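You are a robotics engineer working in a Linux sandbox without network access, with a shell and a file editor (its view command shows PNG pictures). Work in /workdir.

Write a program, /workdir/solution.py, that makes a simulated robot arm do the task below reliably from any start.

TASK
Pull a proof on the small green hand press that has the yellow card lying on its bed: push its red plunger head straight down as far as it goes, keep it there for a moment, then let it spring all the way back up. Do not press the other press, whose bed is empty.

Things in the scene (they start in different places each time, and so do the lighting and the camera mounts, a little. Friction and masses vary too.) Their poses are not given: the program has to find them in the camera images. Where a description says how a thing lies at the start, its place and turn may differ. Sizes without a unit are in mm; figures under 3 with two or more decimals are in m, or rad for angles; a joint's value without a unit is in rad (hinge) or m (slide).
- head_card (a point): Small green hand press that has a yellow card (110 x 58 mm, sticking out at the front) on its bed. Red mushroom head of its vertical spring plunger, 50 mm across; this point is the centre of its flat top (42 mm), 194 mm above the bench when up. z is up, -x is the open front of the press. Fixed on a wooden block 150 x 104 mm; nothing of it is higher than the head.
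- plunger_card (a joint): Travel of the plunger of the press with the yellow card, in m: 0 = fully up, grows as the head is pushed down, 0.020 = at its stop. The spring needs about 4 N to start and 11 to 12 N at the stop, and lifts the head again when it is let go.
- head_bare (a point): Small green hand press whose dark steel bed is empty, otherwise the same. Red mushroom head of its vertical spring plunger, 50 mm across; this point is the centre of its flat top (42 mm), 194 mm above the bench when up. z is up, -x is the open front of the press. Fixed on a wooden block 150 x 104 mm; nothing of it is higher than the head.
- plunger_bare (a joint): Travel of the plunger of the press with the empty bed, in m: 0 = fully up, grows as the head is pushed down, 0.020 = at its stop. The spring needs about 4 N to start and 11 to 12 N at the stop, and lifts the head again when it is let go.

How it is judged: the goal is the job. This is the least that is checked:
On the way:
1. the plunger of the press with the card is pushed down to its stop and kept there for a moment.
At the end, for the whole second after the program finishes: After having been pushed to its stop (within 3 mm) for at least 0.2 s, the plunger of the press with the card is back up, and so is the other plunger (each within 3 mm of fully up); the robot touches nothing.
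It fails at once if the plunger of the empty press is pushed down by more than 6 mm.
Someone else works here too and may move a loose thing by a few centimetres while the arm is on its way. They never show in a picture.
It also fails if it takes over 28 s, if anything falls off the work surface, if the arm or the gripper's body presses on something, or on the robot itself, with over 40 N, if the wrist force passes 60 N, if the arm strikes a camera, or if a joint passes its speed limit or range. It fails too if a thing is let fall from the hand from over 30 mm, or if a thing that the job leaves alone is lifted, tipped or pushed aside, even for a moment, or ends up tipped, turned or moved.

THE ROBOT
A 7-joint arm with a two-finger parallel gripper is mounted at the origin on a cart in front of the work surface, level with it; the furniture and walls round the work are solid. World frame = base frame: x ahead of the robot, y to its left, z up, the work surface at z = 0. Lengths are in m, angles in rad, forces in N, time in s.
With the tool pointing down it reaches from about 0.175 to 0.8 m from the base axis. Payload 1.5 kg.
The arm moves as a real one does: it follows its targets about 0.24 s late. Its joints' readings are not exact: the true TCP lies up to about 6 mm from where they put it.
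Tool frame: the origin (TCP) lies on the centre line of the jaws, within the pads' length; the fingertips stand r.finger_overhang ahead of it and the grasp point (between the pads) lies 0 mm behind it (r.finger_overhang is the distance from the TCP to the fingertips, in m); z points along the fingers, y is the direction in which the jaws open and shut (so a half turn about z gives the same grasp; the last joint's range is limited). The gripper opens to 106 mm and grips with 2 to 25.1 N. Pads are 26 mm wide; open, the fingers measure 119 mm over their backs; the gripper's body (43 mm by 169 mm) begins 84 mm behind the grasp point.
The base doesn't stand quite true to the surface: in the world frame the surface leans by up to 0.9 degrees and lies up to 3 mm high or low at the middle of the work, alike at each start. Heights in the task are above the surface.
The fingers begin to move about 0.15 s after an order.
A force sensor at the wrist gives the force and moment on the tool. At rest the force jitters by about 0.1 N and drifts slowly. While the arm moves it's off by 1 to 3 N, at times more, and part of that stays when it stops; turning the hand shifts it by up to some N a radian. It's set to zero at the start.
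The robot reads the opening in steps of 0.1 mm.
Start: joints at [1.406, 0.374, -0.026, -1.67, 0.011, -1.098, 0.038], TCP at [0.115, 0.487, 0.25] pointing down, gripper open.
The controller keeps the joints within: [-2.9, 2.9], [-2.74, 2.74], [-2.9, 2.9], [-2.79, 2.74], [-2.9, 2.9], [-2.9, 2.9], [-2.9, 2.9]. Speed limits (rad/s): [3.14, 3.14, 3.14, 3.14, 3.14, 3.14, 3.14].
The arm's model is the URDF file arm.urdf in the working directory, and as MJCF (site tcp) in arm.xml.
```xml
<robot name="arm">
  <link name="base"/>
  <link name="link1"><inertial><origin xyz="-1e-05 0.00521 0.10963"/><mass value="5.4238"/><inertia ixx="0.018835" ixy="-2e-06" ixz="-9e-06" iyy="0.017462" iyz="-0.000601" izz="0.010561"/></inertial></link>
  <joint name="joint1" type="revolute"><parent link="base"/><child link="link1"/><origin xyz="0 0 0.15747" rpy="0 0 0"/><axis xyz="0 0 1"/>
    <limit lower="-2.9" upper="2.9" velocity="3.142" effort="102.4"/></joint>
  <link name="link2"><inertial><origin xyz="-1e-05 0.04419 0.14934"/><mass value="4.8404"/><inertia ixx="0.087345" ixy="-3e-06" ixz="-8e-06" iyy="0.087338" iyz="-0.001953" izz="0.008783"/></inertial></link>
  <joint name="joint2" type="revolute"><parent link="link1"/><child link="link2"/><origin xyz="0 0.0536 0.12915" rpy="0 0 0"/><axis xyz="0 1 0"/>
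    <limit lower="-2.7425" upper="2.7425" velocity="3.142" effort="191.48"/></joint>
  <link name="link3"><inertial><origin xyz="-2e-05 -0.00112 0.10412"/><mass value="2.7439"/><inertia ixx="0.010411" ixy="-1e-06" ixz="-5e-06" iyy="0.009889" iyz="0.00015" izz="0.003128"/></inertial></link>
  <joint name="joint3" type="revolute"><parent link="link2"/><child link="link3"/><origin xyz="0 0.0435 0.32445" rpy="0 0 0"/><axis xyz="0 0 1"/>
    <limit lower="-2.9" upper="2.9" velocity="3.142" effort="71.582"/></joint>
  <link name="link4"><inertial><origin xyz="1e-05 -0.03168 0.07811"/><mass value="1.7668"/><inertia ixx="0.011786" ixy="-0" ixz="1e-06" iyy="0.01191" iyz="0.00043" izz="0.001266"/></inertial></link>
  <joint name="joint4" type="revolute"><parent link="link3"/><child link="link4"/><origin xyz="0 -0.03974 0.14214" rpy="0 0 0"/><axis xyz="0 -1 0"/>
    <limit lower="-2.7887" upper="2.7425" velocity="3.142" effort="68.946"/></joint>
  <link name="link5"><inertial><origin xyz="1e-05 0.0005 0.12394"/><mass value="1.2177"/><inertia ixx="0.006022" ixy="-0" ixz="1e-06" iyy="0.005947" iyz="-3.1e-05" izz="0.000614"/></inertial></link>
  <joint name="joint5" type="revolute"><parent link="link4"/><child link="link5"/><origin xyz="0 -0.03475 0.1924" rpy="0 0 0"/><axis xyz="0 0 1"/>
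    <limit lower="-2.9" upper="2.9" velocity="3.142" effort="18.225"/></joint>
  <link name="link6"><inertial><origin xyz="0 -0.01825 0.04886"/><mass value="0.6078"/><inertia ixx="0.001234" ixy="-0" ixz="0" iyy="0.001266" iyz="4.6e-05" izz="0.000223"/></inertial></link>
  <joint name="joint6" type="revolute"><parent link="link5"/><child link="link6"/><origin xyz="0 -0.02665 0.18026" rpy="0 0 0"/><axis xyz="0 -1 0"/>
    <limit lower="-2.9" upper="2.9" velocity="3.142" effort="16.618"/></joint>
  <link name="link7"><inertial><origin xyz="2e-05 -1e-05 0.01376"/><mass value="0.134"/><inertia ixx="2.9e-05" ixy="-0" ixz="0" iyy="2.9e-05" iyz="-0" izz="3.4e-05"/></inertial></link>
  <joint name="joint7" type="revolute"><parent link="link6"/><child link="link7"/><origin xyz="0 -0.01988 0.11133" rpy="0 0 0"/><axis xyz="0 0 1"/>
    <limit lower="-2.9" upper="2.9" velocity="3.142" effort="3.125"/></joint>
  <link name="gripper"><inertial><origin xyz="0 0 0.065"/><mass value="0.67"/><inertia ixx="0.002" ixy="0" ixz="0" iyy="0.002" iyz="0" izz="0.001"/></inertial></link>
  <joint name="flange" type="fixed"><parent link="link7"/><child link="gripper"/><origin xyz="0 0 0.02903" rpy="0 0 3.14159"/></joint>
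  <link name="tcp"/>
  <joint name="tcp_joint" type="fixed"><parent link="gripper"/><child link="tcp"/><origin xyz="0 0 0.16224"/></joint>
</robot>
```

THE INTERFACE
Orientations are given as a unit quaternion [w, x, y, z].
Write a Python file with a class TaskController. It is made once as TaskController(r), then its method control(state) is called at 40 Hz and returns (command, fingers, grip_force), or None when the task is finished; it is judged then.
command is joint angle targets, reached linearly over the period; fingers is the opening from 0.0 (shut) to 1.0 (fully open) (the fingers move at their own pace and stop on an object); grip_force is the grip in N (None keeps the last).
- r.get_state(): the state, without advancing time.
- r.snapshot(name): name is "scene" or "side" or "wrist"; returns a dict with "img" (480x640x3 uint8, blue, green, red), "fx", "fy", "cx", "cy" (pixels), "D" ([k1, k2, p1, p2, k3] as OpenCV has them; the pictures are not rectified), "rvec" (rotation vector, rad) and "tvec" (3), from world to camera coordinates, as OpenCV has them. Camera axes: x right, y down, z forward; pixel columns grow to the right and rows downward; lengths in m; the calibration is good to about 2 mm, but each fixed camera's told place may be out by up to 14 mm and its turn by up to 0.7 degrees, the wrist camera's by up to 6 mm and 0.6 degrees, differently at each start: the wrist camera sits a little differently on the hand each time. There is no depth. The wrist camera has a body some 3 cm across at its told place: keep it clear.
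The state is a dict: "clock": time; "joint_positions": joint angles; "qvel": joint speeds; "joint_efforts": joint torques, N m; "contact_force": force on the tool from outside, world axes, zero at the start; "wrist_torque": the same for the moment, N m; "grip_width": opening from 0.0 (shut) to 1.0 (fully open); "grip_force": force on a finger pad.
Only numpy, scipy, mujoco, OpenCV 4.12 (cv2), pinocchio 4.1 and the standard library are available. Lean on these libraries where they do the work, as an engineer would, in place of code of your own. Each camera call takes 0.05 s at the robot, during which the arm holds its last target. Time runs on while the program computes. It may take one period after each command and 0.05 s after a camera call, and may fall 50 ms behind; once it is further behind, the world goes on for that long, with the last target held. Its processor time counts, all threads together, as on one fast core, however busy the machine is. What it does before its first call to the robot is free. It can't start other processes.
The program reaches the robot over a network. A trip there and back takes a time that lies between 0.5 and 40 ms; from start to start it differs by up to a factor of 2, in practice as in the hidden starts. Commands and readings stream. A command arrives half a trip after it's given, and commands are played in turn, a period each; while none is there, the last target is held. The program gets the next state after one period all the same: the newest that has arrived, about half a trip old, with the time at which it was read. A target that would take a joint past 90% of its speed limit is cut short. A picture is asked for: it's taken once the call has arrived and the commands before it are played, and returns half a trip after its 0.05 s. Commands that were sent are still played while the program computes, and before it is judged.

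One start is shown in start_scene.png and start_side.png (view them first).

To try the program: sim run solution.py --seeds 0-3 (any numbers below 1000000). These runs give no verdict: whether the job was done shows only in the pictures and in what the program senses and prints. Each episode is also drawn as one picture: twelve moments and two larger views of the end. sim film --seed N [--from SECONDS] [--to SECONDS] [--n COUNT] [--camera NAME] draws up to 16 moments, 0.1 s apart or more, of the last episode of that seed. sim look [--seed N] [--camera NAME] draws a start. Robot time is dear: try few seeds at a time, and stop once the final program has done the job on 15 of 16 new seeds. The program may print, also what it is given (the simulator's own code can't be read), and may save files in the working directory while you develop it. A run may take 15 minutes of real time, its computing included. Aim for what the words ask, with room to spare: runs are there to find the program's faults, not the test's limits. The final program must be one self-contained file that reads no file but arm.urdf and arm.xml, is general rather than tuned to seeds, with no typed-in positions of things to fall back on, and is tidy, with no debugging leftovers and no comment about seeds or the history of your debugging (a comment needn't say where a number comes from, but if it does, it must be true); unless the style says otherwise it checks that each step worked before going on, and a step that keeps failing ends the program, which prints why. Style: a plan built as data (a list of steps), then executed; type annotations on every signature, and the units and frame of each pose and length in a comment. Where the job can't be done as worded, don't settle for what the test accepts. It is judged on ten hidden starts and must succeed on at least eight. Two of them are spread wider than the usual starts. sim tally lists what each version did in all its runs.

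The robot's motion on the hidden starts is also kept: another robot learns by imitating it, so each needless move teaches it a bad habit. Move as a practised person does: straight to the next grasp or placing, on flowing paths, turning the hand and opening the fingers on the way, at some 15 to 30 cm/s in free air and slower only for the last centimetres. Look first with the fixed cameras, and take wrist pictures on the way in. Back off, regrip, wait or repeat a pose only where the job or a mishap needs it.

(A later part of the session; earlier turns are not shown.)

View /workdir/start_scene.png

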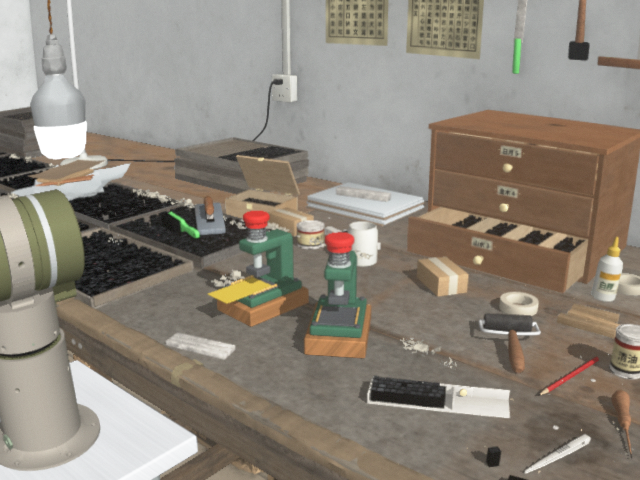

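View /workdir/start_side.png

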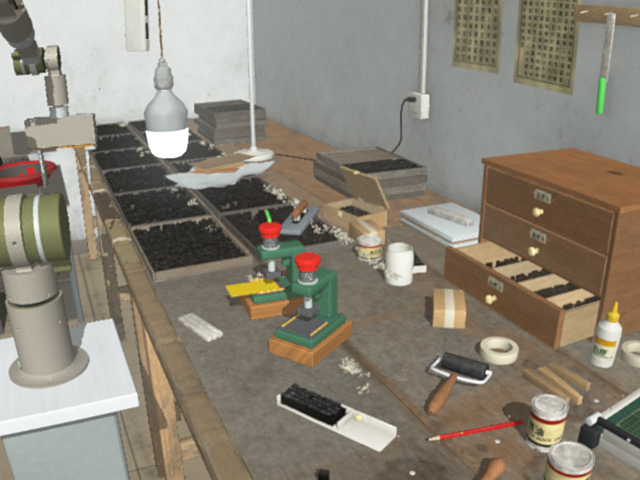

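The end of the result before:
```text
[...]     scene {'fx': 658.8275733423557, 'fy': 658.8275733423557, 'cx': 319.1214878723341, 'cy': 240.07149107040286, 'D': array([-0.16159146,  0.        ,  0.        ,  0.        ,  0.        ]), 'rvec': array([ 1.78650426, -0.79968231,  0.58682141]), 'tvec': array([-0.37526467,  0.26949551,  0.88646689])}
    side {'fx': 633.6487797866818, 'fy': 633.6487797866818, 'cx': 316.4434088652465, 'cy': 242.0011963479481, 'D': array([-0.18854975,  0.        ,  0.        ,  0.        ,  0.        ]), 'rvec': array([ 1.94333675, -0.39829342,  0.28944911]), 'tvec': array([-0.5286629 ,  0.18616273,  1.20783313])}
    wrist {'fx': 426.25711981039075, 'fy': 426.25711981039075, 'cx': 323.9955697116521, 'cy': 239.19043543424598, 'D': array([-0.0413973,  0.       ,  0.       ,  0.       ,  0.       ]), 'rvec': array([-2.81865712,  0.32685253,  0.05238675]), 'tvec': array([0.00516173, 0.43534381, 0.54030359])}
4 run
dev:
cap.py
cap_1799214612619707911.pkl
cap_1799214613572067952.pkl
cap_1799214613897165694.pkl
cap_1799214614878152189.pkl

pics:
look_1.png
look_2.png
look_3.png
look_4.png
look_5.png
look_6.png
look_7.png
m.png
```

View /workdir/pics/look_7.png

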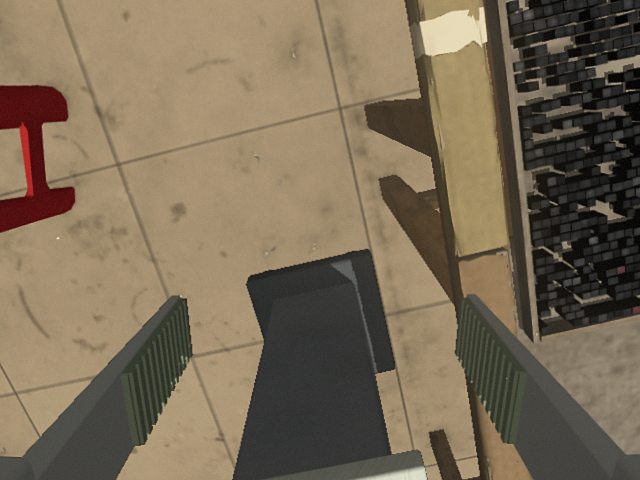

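```bash
cd /workdir; cat > dev/geo.py <<'E'
import pickle,glob,cv2,numpy as np,mujoco
np.set_printoptions(precision=4,suppress=True)
m=mujoco.MjModel.from_xml_path('arm.xml');d=mujoco.MjData(m)
def ray(c,uv):
    K=np.array([[c['fx'],0,c['cx']],[0,c['fy'],c['cy']],[0,0,1]]);R=cv2.Rodrigues(c['rvec'])[0]
    n=cv2.undistortPoints(np.array([[uv]],float),K,c['D'])[0,0]
    v=R.T@np.r_[n,1];return -R.T@c['tvec'],v/np.linalg.norm(v)
def tri(rs):
    A=sum(np.eye(3)-np.outer(v,v) for o,v in rs);b=sum((np.eye(3)-np.outer(v,v))@o for o,v in rs);return np.linalg.solve(A,b)
if __name__=='__main__':
  for i,f in enumerate(sorted(glob.glob('dev/cap_*.pkl'))):
    D=pickle.load(open(f,'rb'))
    d.qpos[:]=D['state']['joint_positions'];mujoco.mj_kinematics(m,d)
    p=d.site_xpos[0];R=d.site_xmat[0].reshape(3,3)
    c=D['wrist'];Rc=cv2.Rodrigues(c['rvec'])[0]
    print('tcp',p,'\n',R,'\ncam in tool',R.T@(-Rc.T@c['tvec']-p),'\n',R.T@Rc.T)
    for n in('scene','side'):
        c=D[n];print(n,ray(c,(320,240)))
        h=cv2.cvtColor(c['img'],cv2.COLOR_BGR2HSV)
        mk=((h[...,0]<6)|(h[...,0]>172))&(h[...,1]>150)&(h[...,2]>70)
        k,l,s,ce=cv2.connectedComponentsWithStats(mk.astype('u1'))
        for j in range(1,k):
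            if s[j,4]>60:
                o,v=ray(c,ce[j]);print('  ',s[j],ce[j],o+v*(0.186-o[2])/v[2])
    cv2.imwrite(f'pics/c{i}.png',np.hstack([D['scene']['img'],D['side']['img']]))
    if i==0:
        for nm,a,b in [('bulb',(60,130),(166,132)),('bulbtop',(52,35),(163,60)),('chest',(430,124),(482,159)),('chest2',(605,153),(620,200))]:
            print(nm,tri([ray(D['scene'],a),ray(D['side'],b)]))
  print(d.xpos)
E
python3 dev/geo.py; python3 -c "
import cv2,numpy as np
cv2.imwrite('pics/m.png',np.vstack([cv2.imread(f'pics/c{i}.png') for i in range(4)]))"
```

View /workdir/pics/m.png

```text
tcp [0.113  0.4834 0.2436] 
 [[ 0.2292  0.9734 -0.0046]
 [ 0.9733 -0.2292 -0.0133]
 [-0.014  -0.0014 -0.9999]] 
cam in tool [ 0.0794 -0.0041 -0.1417] 
 [[ 0.0002 -0.9577 -0.2877]
 [ 1.      0.0002  0.0001]
 [-0.     -0.2877  0.9577]]
scene (array([-0.3209, -0.7653,  0.5573]), array([ 0.7147,  0.6139, -0.3351]))
   [226 210  26  18 369] [238.7805 218.3902] [0.4571 0.1016 0.186 ]
   [422 239  30  21 507] [436.1972 248.6055] [ 0.5718 -0.2507  0.186 ]
   [554 369  50  32 219] [578.4932 384.2146] [ 0.3143 -0.5907  0.186 ]
side (array([ 0.0521, -1.1592,  0.6532]), array([ 0.3846,  0.8376, -0.3878]))
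   [  0 136  50  12 174] [ 21.7989 139.4195] [-0.0335  0.9542  0.186 ]
   [  0 142  53  20 562] [ 27.847  153.8915] [-0.0133  0.7513  0.186 ]
   [248 197  24  17 305] [259.5803 205.0656] [0.4729 0.0772 0.186 ]
   [371 250  26  20 416] [383.0913 259.0649] [ 0.5846 -0.2712  0.186 ]
   [525 401  32  10  69] [540.1884 407.0145] [ 0.551  -0.7231  0.186 ]
   [435 406  81  16 317] [474.7161 413.0379] [ 0.4703 -0.6974  0.186 ]
bulb [0.363  0.5651 0.2806]
bulbtop [0.36   0.5554 0.4816]
chest [1.0384 0.0513 0.2737]
chest2 [ 1.0815 -0.3554  0.2796]
tcp [0.113  0.4834 0.2436] 
 [[ 0.2292  0.9734 -0.0046]
 [ 0.9733 -0.2292 -0.0133]
 [-0.014  -0.0014 -0.9999]] 
cam in tool [ 0.0794 -0.0041 -0.1417] 
 [[ 0.0002 -0.9577 -0.2877]
 [ 1.      0.0002  0.0001]
 [-0.     -0.2877  0.9577]]
scene (array([-0.3064, -0.7642,  0.5466]), array([ 0.725 ,  0.6034, -0.3322]))
   [215 193  25  17 335] [227.2179 200.8418] [0.5517 0.1906 0.186 ]
   [383 234  30  21 515] [397.1184 243.532 ] [ 0.5423 -0.22    0.186 ]
   [553 357  50  34 250] [577.724 373.188] [ 0.3171 -0.5965  0.186 ]
side (array([ 0.0705, -1.1602,  0.6583]), array([ 0.3705,  0.8366, -0.4036]))
   [  0 135  46  13 170] [ 20.0294 138.9471] [-0.0344  1.0356  0.186 ]
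   [ 52 135  11  17  89] [ 56.8202 141.2472] [0.084  0.9147 0.186 ]
   [  0 141  49  22 543] [ 25.442  153.7164] [-0.0158  0.8152  0.186 ]
   [266 177  22  16 281] [276.5018 184.9644] [0.5456 0.1532 0.186 ]
   [341 239  27  20 433] [353.7483 248.545 ] [ 0.542  -0.2435  0.186 ]
   [531 390  33  11  71] [545.2676 397.4366] [ 0.5503 -0.7297  0.186 ]
   [441 397  82  19 365] [480.7781 405.3945] [ 0.4727 -0.7039  0.186 ]
tcp [0.113  0.4834 0.2436] 
 [[ 0.2292  0.9734 -0.0046]
 [ 0.9733 -0.2292 -0.0133]
 [-0.014  -0.0014 -0.9999]] 
cam in tool [ 0.0794 -0.0041 -0.1417] 
 [[ 0.0002 -0.9577 -0.2877]
 [ 1.      0.0001  0.0001]
 [-0.     -0.2877  0.9577]]
scene (array([-0.3331, -0.7788,  0.5526]), array([ 0.7239,  0.6017, -0.3375]))
   [258 196  25  16 329] [269.7933 203.0942] [0.5589 0.0898 0.186 ]
   [357 237  30  21 507] [371.0611 246.7554] [ 0.4784 -0.2102  0.186 ]
   [608 332  32  11  89] [623.0562 338.9551] [ 0.4043 -0.6298  0.186 ]
   [541 351  49  32 224] [565.2589 366.1786] [ 0.3023 -0.5947  0.186 ]
side (array([ 0.0777, -1.1603,  0.6547]), array([ 0.3728,  0.8543, -0.3622]))
   [  0 156  44  13 151] [ 18.4503 160.0596] [-0.0514  1.1388  0.186 ]
   [ 51 156  11  11  62] [ 56.6129 161.    ] [0.0789 1.0297 0.186 ]
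   [  0 162  48  22 502] [ 25.0697 174.4582] [-0.0252  0.9002  0.186 ]
   [287 208  22  16 270] [298.1704 215.6889] [0.5788 0.108  0.186 ]
   [310 261  27  21 448] [322.9062 270.6362] [ 0.5021 -0.1973  0.186 ]
   [529 404  33  11  70] [544.1286 411.4429] [ 0.5661 -0.7072  0.186 ]
   [439 411  82  20 347] [479.2219 420.4582] [ 0.4857 -0.6825  0.186 ]
tcp [0.113  0.4834 0.2436] 
 [[ 0.2292  0.9734 -0.0046]
 [ 0.9733 -0.2292 -0.0133]
 [-0.014  -0.0014 -0.9999]] 
cam in tool [ 0.0794 -0.0041 -0.1417] 
 [[ 0.0002 -0.9577 -0.2877]
 [ 1.      0.0002  0.0001]
 [-0.     -0.2877  0.9577]]
scene (array([-0.3259, -0.7849,  0.5519]), array([ 0.7238,  0.6038, -0.3339]))
   [270 196  24  15 303] [281.7789 202.7063] [0.6008 0.0827 0.186 ]
   [401 205  26  17 350] [413.3    212.2886] [ 0.6772 -0.1762  0.186 ]
   [568 343  34  24 139] [584.705 354.223] [ 0.3273 -0.6103  0.186 ]
side (array([ 0.0524, -1.1643,  0.6344]), array([ 0.3796,  0.8481, -0.3697]))
   [  0 153  44  10 136] [ 19.9338 156.3603] [-0.0408  1.0809  0.186 ]
   [  0 159  48  22 504] [ 24.8849 171.4385] [-0.0243  0.8377  0.186 ]
   [297 200  22  16 270] [307.0963 207.463 ] [0.5702 0.0546 0.186 ]
   [387 228  25  18 355] [399.1155 236.1352] [ 0.6527 -0.1957  0.186 ]
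   [534 392  33  10  71] [549.4789 398.5634] [ 0.5331 -0.7307  0.186 ]
   [444 399  81  20 328] [483.3506 408.6341] [ 0.4537 -0.7056  0.186 ]
[[ 0.      0.      0.    ]
 [ 0.      0.      0.1575]
 [-0.0529  0.0088  0.2866]
 [-0.0761  0.1348  0.5878]
 [-0.0284  0.1795  0.7202]
 [ 0.0383  0.34    0.6306]
 [ 0.0949  0.4913  0.5462]
 [ 0.1139  0.486   0.4349]
 [ 0.1138  0.4856  0.4059]]
```

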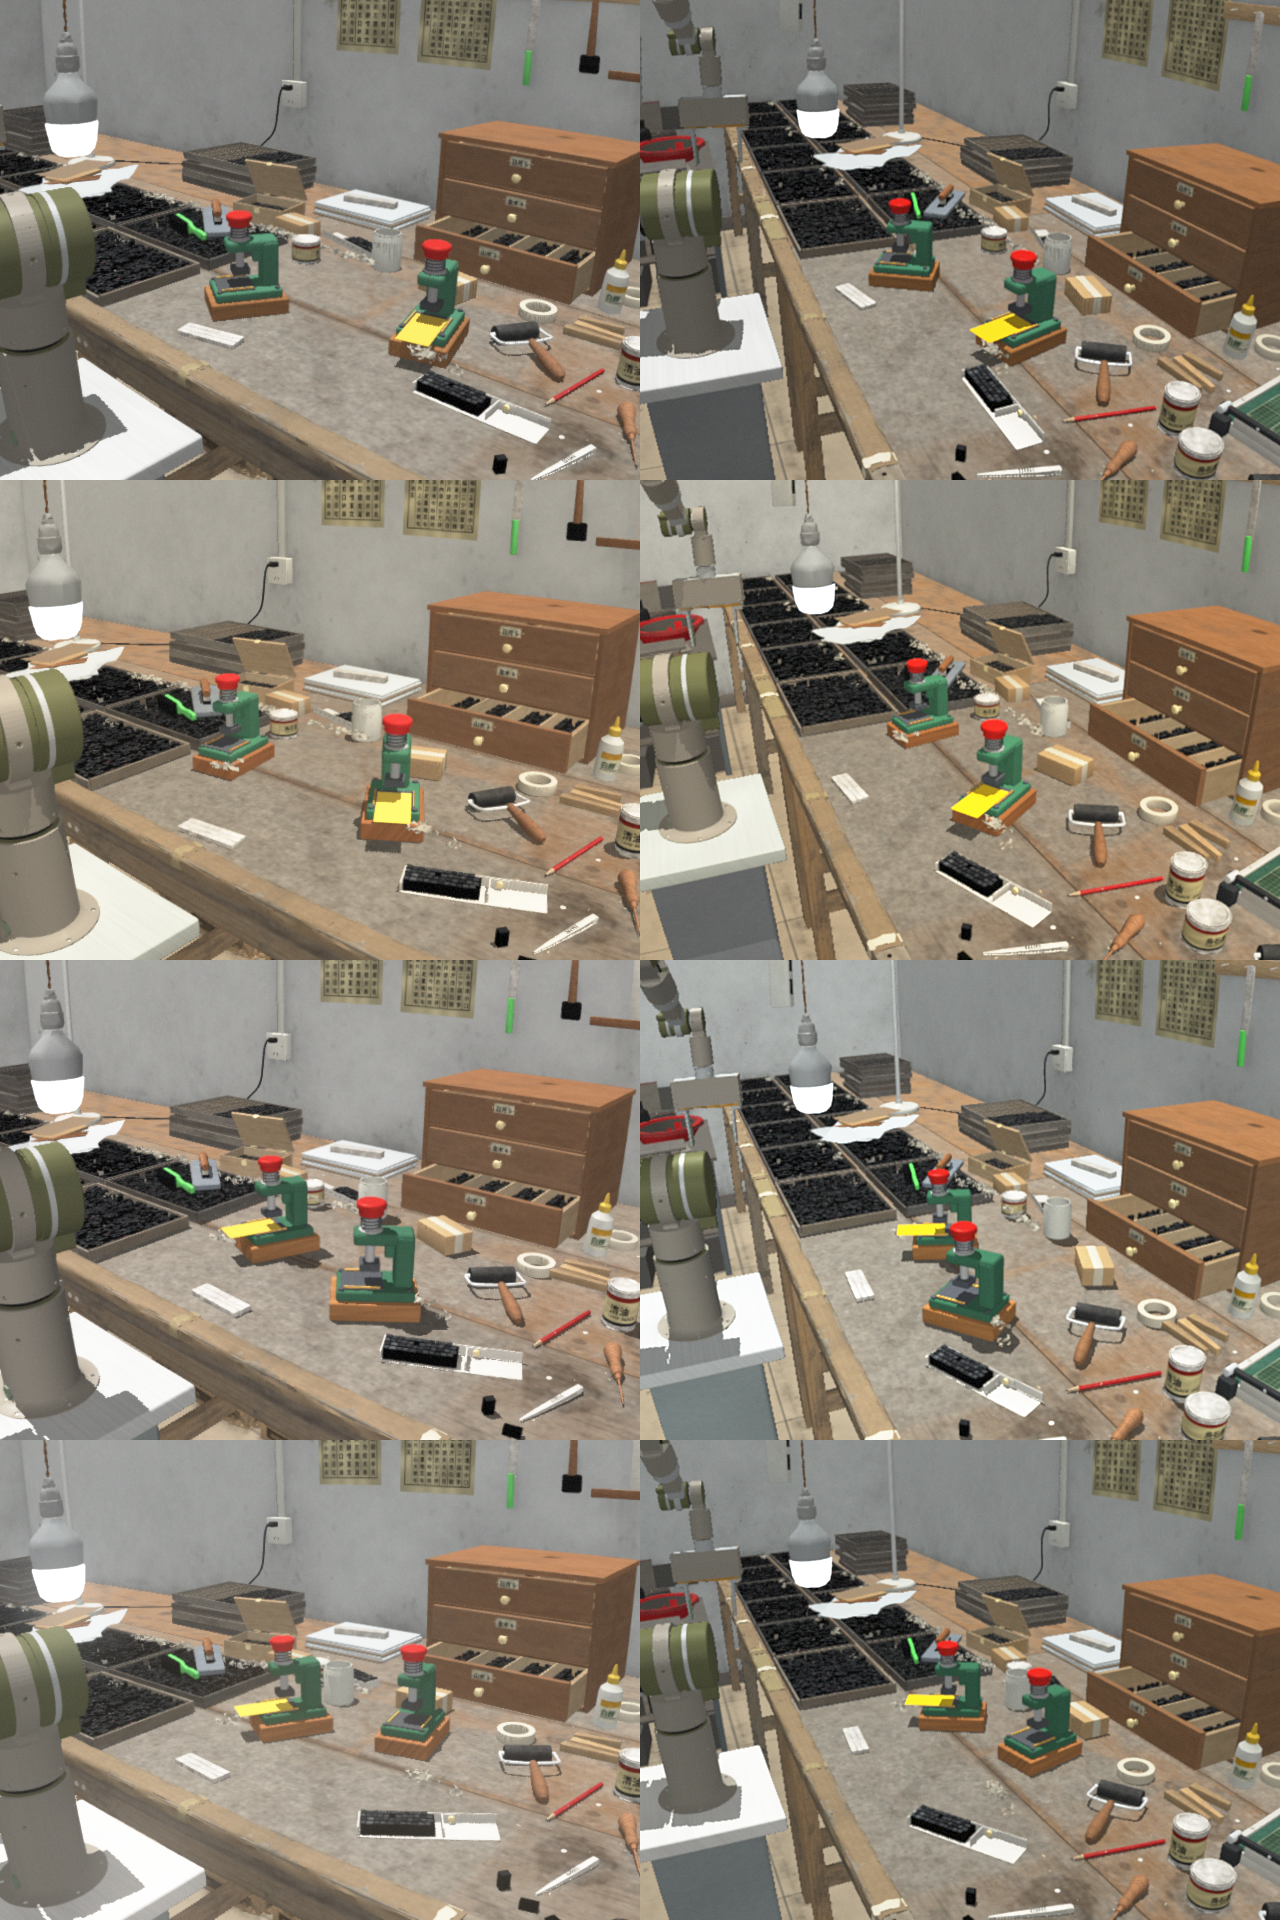

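```bash
cd /workdir; cat > dev/probe.py <<'E'
import pickle, time, numpy as np, cv2, mujoco
from scipy.spatial.transform import Rotation as Ro
m=mujoco.MjModel.from_xml_path('arm.xml');d=mujoco.MjData(m)
def fk(q):
    d.qpos[:]=q;mujoco.mj_kinematics(m,d);mujoco.mj_comPos(m,d);return d.site_xpos[0].copy(),d.site_xmat[0].reshape(3,3).copy()
def ik(q,p):
    q=q.copy();a=np.arctan2(p[1],p[0]);R=np.array([[np.cos(a),np.sin(a),0],[np.sin(a),-np.cos(a),0],[0,0,-1]])
    for _ in range(4):
        x,Rx=fk(q);J=np.zeros((6,7));mujoco.mj_jacSite(m,d,J[:3],J[3:],0);J[:,2]=0
        q+=np.linalg.lstsq(J,np.r_[p-x,Ro.from_matrix(R@Rx.T).as_rotvec()],rcond=None)[0]
    return q
def heads(c):
    K=np.array([[c['fx'],0,c['cx']],[0,c['fy'],c['cy']],[0,0,1]]);R=cv2.Rodrigues(c['rvec'])[0];o=-R.T@c['tvec']
    h=cv2.cvtColor(c['img'],cv2.COLOR_BGR2HSV)
    mk=((h[...,0]<6)|(h[...,0]>172))&(h[...,1]>150)&(h[...,2]>70)
    k,l,s,ce=cv2.connectedComponentsWithStats(mk.astype('u1'));out=[]
    for j in range(1,k):
        if s[j,4]>200 and s[j,4]>.6*s[j,2]*s[j,3]:
            v=R.T@np.r_[cv2.undistortPoints(ce[j][None,None],K,c['D'])[0,0],1];out.append(o+v*(0.186-o[2])/v[2])
    return out
class TaskController:
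    def __init__(s,r): s.r=r;s.g=s.run();s.log=[];s.pics=[]
    def control(s,st):
        s.st=st;p=next(s.g,None)
        if p is None:
            pickle.dump((s.log,s.pics),open('/workdir/dev/probe.pkl','wb'));return None
        s.q=ik(s.q,p);s.p=p;s.log.append(np.r_[st['clock'],p,fk(st['joint_positions'])[0],st['contact_force'],st['grip_width']]);return s.q,0.,20.
    def snap(s,n): c=s.r.snapshot(n);s.pics.append((n,c,s.r.get_state()));return c
    def line(s,g,T):
        a=s.p.copy()
        for t in np.linspace(0,1,int(T*40))[1:]: yield a+(g-a)*t*t*(3-2*t)
    def run(s):
        s.q=s.st['joint_positions'].copy();p0=s.p=fk(s.q)[0]
        h=min(heads(s.snap('scene')),key=lambda p:p[1]); s.snap('side')  # seed 1: card is on the right press
        g=np.r_[h[:2],.29];c=(p0+g)/2;c[2]=.33
        for i,t in enumerate(np.linspace(0,1,160)):
            t=t*t*(3-2*t);yield (1-t)**2*p0+2*t*(1-t)*c+t*t*g
            if i in(110,125,140):s.snap('wrist')
        for _ in range(20): yield g
        h=min(heads(s.snap('wrist')),key=lambda p:np.linalg.norm(p-h));print(h,g)
        yield from s.line(np.r_[h[:2],.26],.7);s.snap('wrist')
        yield from s.line(np.r_[h[:2],.228],.7);s.snap('wrist')
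        for _ in range(20): yield s.p
        f0=s.st['contact_force'][2];s.snap('wrist')
        while s.st['contact_force'][2]-f0<17 and s.p[2]>.16: yield s.p-[0,0,.008/40]
        for _ in range(40): yield s.p
        s.snap('wrist');s.snap('side');s.snap('scene')
        yield from s.line(np.r_[h[:2],.26],1.5)
        for _ in range(20): yield s.p
        s.snap('wrist');s.snap('side');s.snap('scene')
E
sim run dev/probe.py --seeds 1; python3 - <<'E'
import pickle,numpy as np,cv2
np.set_printoptions(precision=4,suppress=True,linewidth=200)
L,P=pickle.load(open('dev/probe.pkl','rb'));L=np.array(L)
print(L[::6])
w=[c['img'] for n,c,s in P if n=='wrist'];print(len(w))
cv2.imwrite('pics/m.png',np.vstack([np.hstack(w[i:i+3]) for i in (0,3,6)]))
E
```

View /workdir/pics/m.png

```text
seed 1: ran (17.38 s)
  peaks (forces smoothed over 0.04 s; joint_speed as a share of its limit): {'wrist_N': 23.08, 'joint_speed': 0.28}
  printed:
    [ 0.54841372 -0.2087932   0.186     ] [ 0.54231529 -0.22000309  0.29      ]
seed 1 drawn, picture: /workdir/pics/film_5_1.png
1 run
[[ 0.      0.113   0.4834 ...  0.      0.      0.9995]
 [ 0.275   0.1148  0.4805 ...  0.6131  0.0333  0.9995]
 [ 0.425   0.12    0.472  ...  0.5219  0.0208  0.7888]
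 ...
 [15.4667  0.5484 -0.2088 ...  1.0496 -0.0774  0.0042]
 [15.6167  0.5484 -0.2088 ...  1.1944 -0.3672  0.0042]
 [15.7667  0.5484 -0.2088 ...  1.5194 -0.5598  0.0042]]
9
```

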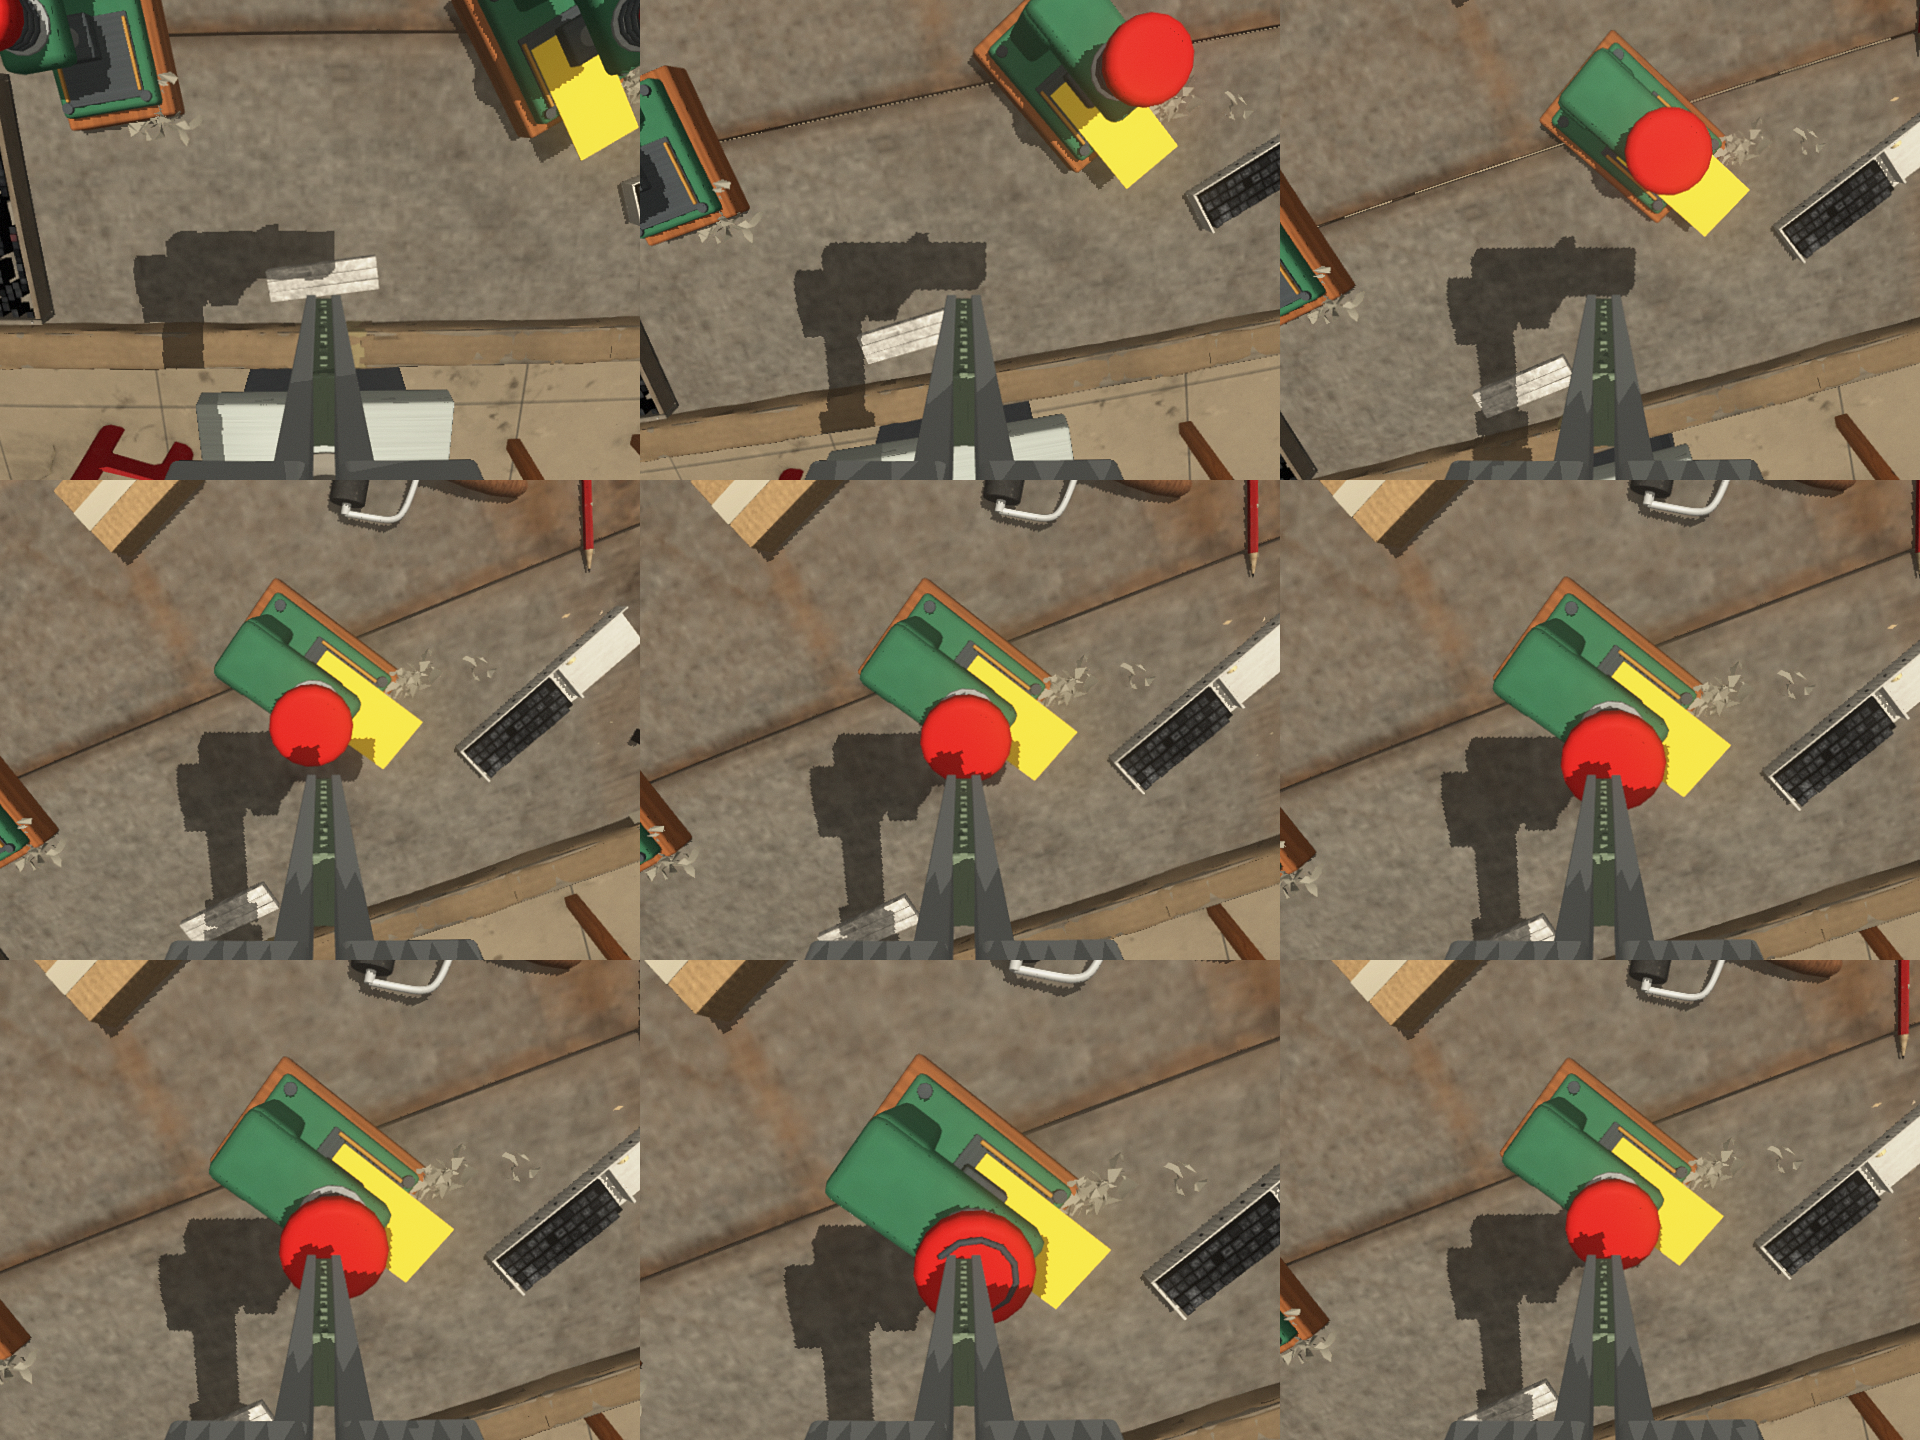

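```bash
cd /workdir; python3 - <<'E'
import pickle,numpy as np,cv2,sys
sys.path.insert(0,'dev')
np.set_printoptions(precision=1,suppress=True,linewidth=200,threshold=99999)
L,P=pickle.load(open('dev/probe.pkl','rb'));L=np.array(L)
for r in L[::6]: print('%.2f'%r[0],r[1:4]*1e3,(r[4:7]-r[1:4])*1e3,'%.1f'%(r[6]*1e3),r[7:10],'%.2f'%r[10])
from geo import ray,m,d,mujoco
from scipy.optimize import least_squares
for n,c,s in P:
    if n!='wrist':continue
    h=cv2.cvtColor(c['img'],cv2.COLOR_BGR2HSV)
    mk=((h[...,0]<6)|(h[...,0]>172))&(h[...,1]>150)&(h[...,2]>50)
    cs=max(cv2.findContours(mk.astype('u1'),cv2.RETR_EXTERNAL,cv2.CHAIN_APPROX_NONE)[0],key=cv2.contourArea)[:,0].astype(float)
    pts=np.array([o+v*(.19-o[2])/v[2] for o,v in (ray(c,u) for u in cs)])[:,:2]
    r=least_squares(lambda x:np.linalg.norm(pts-x[:2],axis=1)-x[2],np.r_[pts.mean(0),.025],loss='cauchy',f_scale=.0005)
    d.qpos[:]=s['joint_positions'];mujoco.mj_kinematics(m,d)
    print('%.2f'%s['clock'],r.x*1e3,np.median(abs(r.fun))*1e3,ray(c,(1,1))[0]*1e3,d.site_xpos[0]*1e3)
ims=[c['img'][200:380,290:470] for n,c,s in P if n!='wrist']
cv2.imwrite('pics/m.png',cv2.resize(np.vstack([np.hstack([ims[i] for i in (0,3,5)]),np.hstack([ims[i] for i in (1,2,4)])]),None,fx=3,fy=3,interpolation=cv2.INTER_CUBIC))
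E
```

View /workdir/pics/m.png

View /workdir/pics/film_5_1.png

```text
0.00 [113.  483.4 243.6] [0. 0. 0.] 243.6 [0. 0. 0.] 1.00
0.28 [114.8 480.5 244.3] [-1.7  3.4 -1. ] 243.3 [0.4 0.6 0. ] 1.00
0.42 [120.  472.  246.4] [-6.9  9.8 -4.1] 242.3 [-0.1  0.5  0. ] 0.79
0.57 [128.3 458.4 249.6] [-12.2  18.8  -5.3] 244.3 [0.5 0.8 0.6] 0.48
0.72 [139.4 440.2 253.8] [-17.1  27.5  -6.6] 247.2 [-0.5  0.1 -1.7] 0.16
0.88 [153.1 417.8 258.7] [-21.5  35.4  -7.7] 251.0 [-0.6  0.2 -0.2] 0.01
1.02 [169.1 391.6 264. ] [-25.5  42.6  -8.6] 255.5 [-0.9 -0.2 -0. ] 0.00
1.18 [187.1 362.1 269.7] [-29.   49.2  -9.1] 260.6 [-1.8 -0.2 -1.5] 0.00
1.32 [206.8 329.8 275.3] [-32.1  54.8  -9.1] 266.2 [-0.2 -0.   0.6] 0.00
1.48 [227.9 295.1 280.8] [-34.7  59.5  -8.8] 272.0 [-0.3  0.8  0.2] 0.00
1.62 [250.3 258.5 285.9] [-36.9  63.4  -8.2] 277.7 [-2.1  0.8 -1.1] 0.00
1.77 [273.5 220.4 290.5] [-38.7  66.6  -7.4] 283.2 [-2.9  0.1 -0.3] 0.00
1.93 [297.4 181.3 294.5] [-40.   68.9  -6.3] 288.2 [-1.  -0.6  0.5] 0.00
2.08 [321.6 141.7 297.7] [-41.   70.5  -5.1] 292.6 [-1.5 -0.1 -0.2] 0.00
2.23 [345.9 101.9 300.1] [-42.7  70.6  -4.7] 295.4 [-0.9  0.5 -0.8] 0.00
2.38 [369.9  62.4 301.7] [-42.7  70.8  -2.6] 299.1 [-3.6  0.3  1.2] 0.00
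2.52 [393.5  23.8 302.5] [-42.4  70.1  -1.2] 301.4 [-4.9  1.1  1.5] 0.00
2.67 [416.4 -13.6 302.6] [-41.6  68.3   0.2] 302.8 [-3.8 -0.1  1.5] 0.00
2.83 [438.1 -49.3 302. ] [-40.3  65.9   1.5] 303.4 [-5.1 -0.2  0.8] 0.00
3.04 [458.6 -82.9 300.8] [-29.2  46.8   2. ] 302.8 [-4.7 -1.3 -0.6] 0.00
3.19 [ 477.5 -113.8  299.2] [-33.1  52.5   3.1] 302.3 [-4.6  0.8 -1.2] 0.00
3.34 [ 494.5 -141.7  297.3] [-32.5  51.6   3.7] 301.0 [-6.6  0.7 -1. ] 0.00
3.56 [ 509.4 -166.   295.4] [-25.5  38.2   2.5] 297.9 [-6.7  0.9 -1. ] 0.00
3.71 [ 521.8 -186.4  293.5] [-24.7  37.5   3.4] 296.9 [-5.8  1.1 -0.5] 0.00
3.92 [ 531.6 -202.4  291.9] [-16.1  23.1   1.7] 293.6 [-6.4  0.9 -1.4] 0.00
4.08 [ 538.3 -213.5  290.7] [-13.9  21.7   2.1] 292.9 [-5.9  2.3 -0.2] 0.00
4.22 [ 541.9 -219.3  290.1] [-9.4 14.8  1.3] 291.4 [-5.6  0.9 -0.8] 0.00
4.38 [ 542.3 -220.   290. ] [-4.   6.3  0.3] 290.3 [-5.7  1.3  0.4] 0.00
4.53 [ 542.3 -220.   290. ] [-1.2  2.  -0.1] 289.9 [-5.3  1.4 -0.2] 0.00
4.67 [ 542.3 -220.   290. ] [-0.3  0.8  0.1] 290.1 [-6.   1.2 -0.2] 0.00
4.83 [ 542.3 -220.   289.9] [-0.   0.4  0.2] 290.1 [-6.   1.7 -0.2] 0.00
5.03 [ 543.3 -218.1  285. ] [-1.  -1.6  5. ] 290.0 [-6.   1.4  0.1] 0.00
5.18 [ 545.2 -214.7  275.8] [-1.8 -5.5 13.3] 289.1 [-5.8  1.4  0.9] 0.00
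5.33 [ 547.1 -211.2  266.3] [-2.9 -6.5 16. ] 282.3 [-6.4  1.3  0.1] 0.00
5.48 [ 548.3 -209.   260.5] [-2.5 -5.  12.8] 273.3 [-6.   1.5  0. ] 0.00
5.70 [ 548.4 -208.8  258.1] [-0.6 -0.9  4.9] 263.0 [-6.2  1.3 -0.5] 0.00
5.85 [ 548.4 -208.8  250.1] [-0.  -0.4 10.5] 260.6 [-6.   1.2  0.1] 0.00
6.00 [ 548.4 -208.8  239.6] [ 0.1 -0.3 16.1] 255.7 [-6.8  0.7  0.5] 0.00
6.15 [ 548.4 -208.8  230.9] [ 0.  -0.2 16.1] 247.0 [-5.8  1.7 -0.2] 0.00
6.30 [ 548.4 -208.8  228. ] [-0.1 -0.1  9.5] 237.5 [-5.9  1.5 -0.6] 0.00
6.52 [ 548.4 -208.8  228. ] [-0.1 -0.   1.7] 229.7 [-5.7  1.2 -0.2] 0.00
6.67 [ 548.4 -208.8  228. ] [ 0.1 -0.1  0.7] 228.7 [-5.7  1.4  0.2] 0.00
6.82 [ 548.4 -208.8  228. ] [ 0.1 -0.1  0.3] 228.3 [-5.6  1.6 -0.2] 0.00
7.03 [ 548.4 -208.8  227. ] [ 0.  -0.   1.1] 228.1 [-5.6  1.6  0.1] 0.00
7.17 [ 548.4 -208.8  225.8] [ 0.  -0.   1.9] 227.7 [-5.8  1.6 -0.1] 0.00
7.33 [ 548.4 -208.8  224.6] [-0. -0.  2.] 226.6 [-6.   1.2  0.1] 0.00
7.47 [ 548.4 -208.8  223.4] [-0.  -0.   2.1] 225.5 [-6.   1.4  0.3] 0.00
7.62 [ 548.4 -208.8  222.2] [-0.  -0.   2.1] 224.3 [-6.1  1.5 -0.1] 0.00
7.78 [ 548.4 -208.8  221. ] [-0.  -0.   2.1] 223.1 [-5.7  1.3  0.4] 0.00
7.92 [ 548.4 -208.8  219.8] [-0.  -0.   2.1] 221.9 [-5.9  1.1  0.3] 0.00
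8.07 [ 548.4 -208.8  218.6] [-0.  -0.   2.1] 220.7 [-6.   1.5  0.4] 0.00
8.22 [ 548.4 -208.8  217.4] [-0.  -0.   2.1] 219.5 [-5.8  1.5  0.2] 0.00
8.38 [ 548.4 -208.8  216.2] [-0.  -0.   2.1] 218.3 [-5.9  1.2  0.6] 0.00
8.53 [ 548.4 -208.8  215. ] [-0.  -0.   2.1] 217.1 [-6.   1.4  0. ] 0.00
8.68 [ 548.4 -208.8  213.8] [-0.  -0.   2.1] 215.9 [-6.1  1.3 -0. ] 0.00
8.82 [ 548.4 -208.8  212.6] [-0.  -0.   2.1] 214.7 [-6.   1.2  0.1] 0.00
8.97 [ 548.4 -208.8  211.4] [-0.  -0.   2.1] 213.5 [-6.3  1.4 -0.1] 0.00
9.12 [ 548.4 -208.8  210.2] [-0.  -0.   2.1] 212.3 [-6.1  1.4  0.2] 0.00
9.28 [ 548.4 -208.8  209. ] [-0.  -0.   2.1] 211.1 [-6.   1.5  0. ] 0.00
9.43 [ 548.4 -208.8  207.8] [-0.  -0.   2.1] 209.9 [-6.1  1.6 -0.1] 0.00
9.57 [ 548.4 -208.8  206.6] [-0.  -0.   2.1] 208.7 [-5.8  1.7  0.4] 0.00
9.72 [ 548.4 -208.8  205.4] [-0.  -0.   2.1] 207.5 [-5.7  1.4  0.2] 0.00
9.88 [ 548.4 -208.8  204.2] [ 0. -0.  3.] 207.2 [-6.9  2.   3.8] 0.00
10.03 [ 548.4 -208.8  203. ] [ 0.  -0.1  2.8] 205.8 [-6.9  1.9  3.8] 0.00
10.18 [ 548.4 -208.8  201.8] [-0.  -0.1  2.6] 204.4 [-6.8  2.1  4.7] 0.00
10.32 [ 548.4 -208.8  200.6] [-0.  -0.1  2.5] 203.1 [-6.7  1.8  5. ] 0.00
10.47 [ 548.4 -208.8  199.4] [-0.  -0.   2.4] 201.8 [-6.8  2.1  5.3] 0.00
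10.62 [ 548.4 -208.8  198.2] [-0.  -0.1  2.5] 200.7 [-6.7  2.2  5.3] 0.00
10.78 [ 548.4 -208.8  197. ] [-0.  -0.1  2.6] 199.6 [-7.3  2.5  6. ] 0.00
10.93 [ 548.4 -208.8  195.8] [-0.  -0.1  2.7] 198.5 [-7.   2.4  6.4] 0.00
11.07 [ 548.4 -208.8  194.6] [-0.  -0.1  2.8] 197.4 [-7.4  2.6  7. ] 0.00
11.22 [ 548.4 -208.8  193.4] [-0.1 -0.1  3. ] 196.4 [-7.5  2.6  7.1] 0.00
11.38 [ 548.4 -208.8  192.2] [-0.1 -0.1  3.1] 195.3 [-7.3  2.6  7.6] 0.00
11.53 [ 548.4 -208.8  191. ] [-0.1 -0.1  3.2] 194.2 [-7.6  2.3  7.8] 0.00
11.68 [ 548.4 -208.8  189.8] [-0.1 -0.1  3.3] 193.1 [-7.9  2.3  8.1] 0.00
11.82 [ 548.4 -208.8  188.6] [-0.1 -0.1  3.4] 192.0 [-8.   2.7  8.5] 0.00
11.97 [ 548.4 -208.8  187.4] [-0.1 -0.1  3.5] 190.9 [-8.   2.3  9.1] 0.00
12.12 [ 548.4 -208.8  186.2] [-0.1 -0.1  3.6] 189.8 [-8.   2.7  9.2] 0.00
12.28 [ 548.4 -208.8  185. ] [-0.1 -0.1  3.7] 188.7 [-8.3  3.   9.8] 0.00
12.43 [ 548.4 -208.8  183.8] [-0.1 -0.1  3.8] 187.6 [-8.6  2.9 10.6] 0.00
12.57 [ 548.4 -208.8  182.6] [-0.1 -0.1  4.5] 187.1 [-9.1  3.6 13.4] 0.00
12.72 [ 548.4 -208.8  181.6] [-0.1 -0.1  5.4] 187.0 [-10.2   4.4  17.2] 0.00
12.88 [ 548.4 -208.8  181.6] [-0.1 -0.1  5.4] 187.0 [-11.    5.2  20.6] 0.00
13.03 [ 548.4 -208.8  181.6] [-0.1 -0.1  5.4] 187.0 [-11.5   5.4  22.1] 0.00
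13.18 [ 548.4 -208.8  181.6] [-0.1 -0.1  5.4] 187.0 [-11.6   5.4  22.3] 0.00
13.32 [ 548.4 -208.8  181.6] [-0.1 -0.1  5.4] 187.0 [-11.6   5.4  22.4] 0.00
13.47 [ 548.4 -208.8  181.6] [-0.1 -0.1  5.4] 187.0 [-11.7   5.4  22.5] 0.00
13.62 [ 548.4 -208.8  181.6] [-0.1 -0.1  5.4] 187.0 [-11.5   5.4  22.5] 0.00
13.97 [ 548.4 -208.8  182.2] [-0.1 -0.1  4.8] 187.0 [-11.7   5.3  22.4] 0.00
14.12 [ 548.4 -208.8  186.5] [-0.1 -0.1  0.5] 187.0 [-11.6   5.3  22.4] 0.00
14.27 [ 548.4 -208.8  194.2] [-0.1 -0.1 -7.2] 187.0 [-9.8  4.2 18.6] 0.00
14.42 [ 548.4 -208.8  204.3] [ -0.1  -0.  -15.9] 188.4 [-7.2  2.2  8.4] 0.00
14.57 [ 548.4 -208.8  215.8] [ -0.1  -0.  -19.9] 195.9 [-6.8  2.1  5.7] 0.00
14.72 [ 548.4 -208.8  227.7] [ -0.   -0.  -22.6] 205.2 [-5.7  0.7  3. ] 0.00
14.87 [ 548.4 -208.8  239.1] [ -0.8   1.2 -23.3] 215.8 [-6.   1.1  0.2] 0.00
15.02 [ 548.4 -208.8  248.9] [ -0.    0.6 -19.6] 229.2 [-6.   0.5  0. ] 0.00
15.17 [ 548.4 -208.8  256.1] [  0.1   0.3 -15.5] 240.6 [-6.1  1.  -0.3] 0.00
15.32 [ 548.4 -208.8  259.7] [  0.2   0.3 -10. ] 249.8 [-5.9  1.8 -0.9] 0.00
15.47 [ 548.4 -208.8  260. ] [ 0.2  0.3 -3.9] 256.1 [-5.9  1.  -0.1] 0.00
15.62 [ 548.4 -208.8  260. ] [ 0.   0.1 -1.2] 258.8 [-6.1  1.2 -0.4] 0.00
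15.77 [ 548.4 -208.8  260. ] [-0.   0.1 -0.5] 259.5 [-6.   1.5 -0.6] 0.00
2.97 [250.5771 142.9492  29.044 ] 7.3660115178582135 [489.4565  -0.569  445.1892] [418.9552 -18.3444 303.3176]
3.41 [ 549.628  -210.0169   24.6478] 0.27434957806613847 [ 541.6531 -102.9222  442.5169] [ 469.9586 -103.4424  300.2114]
3.85 [ 549.3588 -209.4416   24.4617] 0.1476814872093269 [ 581.7207 -180.8376  437.1488] [ 509.6418 -169.1772  294.8125]
4.88 [ 548.8621 -209.1624   24.9334] 0.2812455875926337 [ 617.3456 -245.588   431.7117] [ 542.3271 -219.6391  290.1043]
5.62 [ 549.4054 -209.2659   24.8198] 0.35891971114768856 [ 622.2663 -236.8823  410.0305] [ 547.3083 -210.7937  265.6337]
6.37 [ 549.5035 -209.4148   24.9729] 0.4923928698520475 [ 623.9903 -233.3171  378.5259] [ 548.2725 -208.8222  233.967 ]
6.92 [ 549.6132 -209.4108   25.0081] 0.5478891272393972 [ 624.015  -233.255   369.8092] [ 548.4426 -208.8437  228.1566]
13.79 [ 553.6389 -211.       18.1732] 3.691497138720255 [ 623.8424 -233.137   328.6291] [ 548.3287 -208.8816  186.9734]
15.96 [ 549.332  -209.3254   24.8855] 0.41013523552874476 [ 624.012  -233.1654  401.3259] [ 548.3897 -208.7342  259.8311]
```

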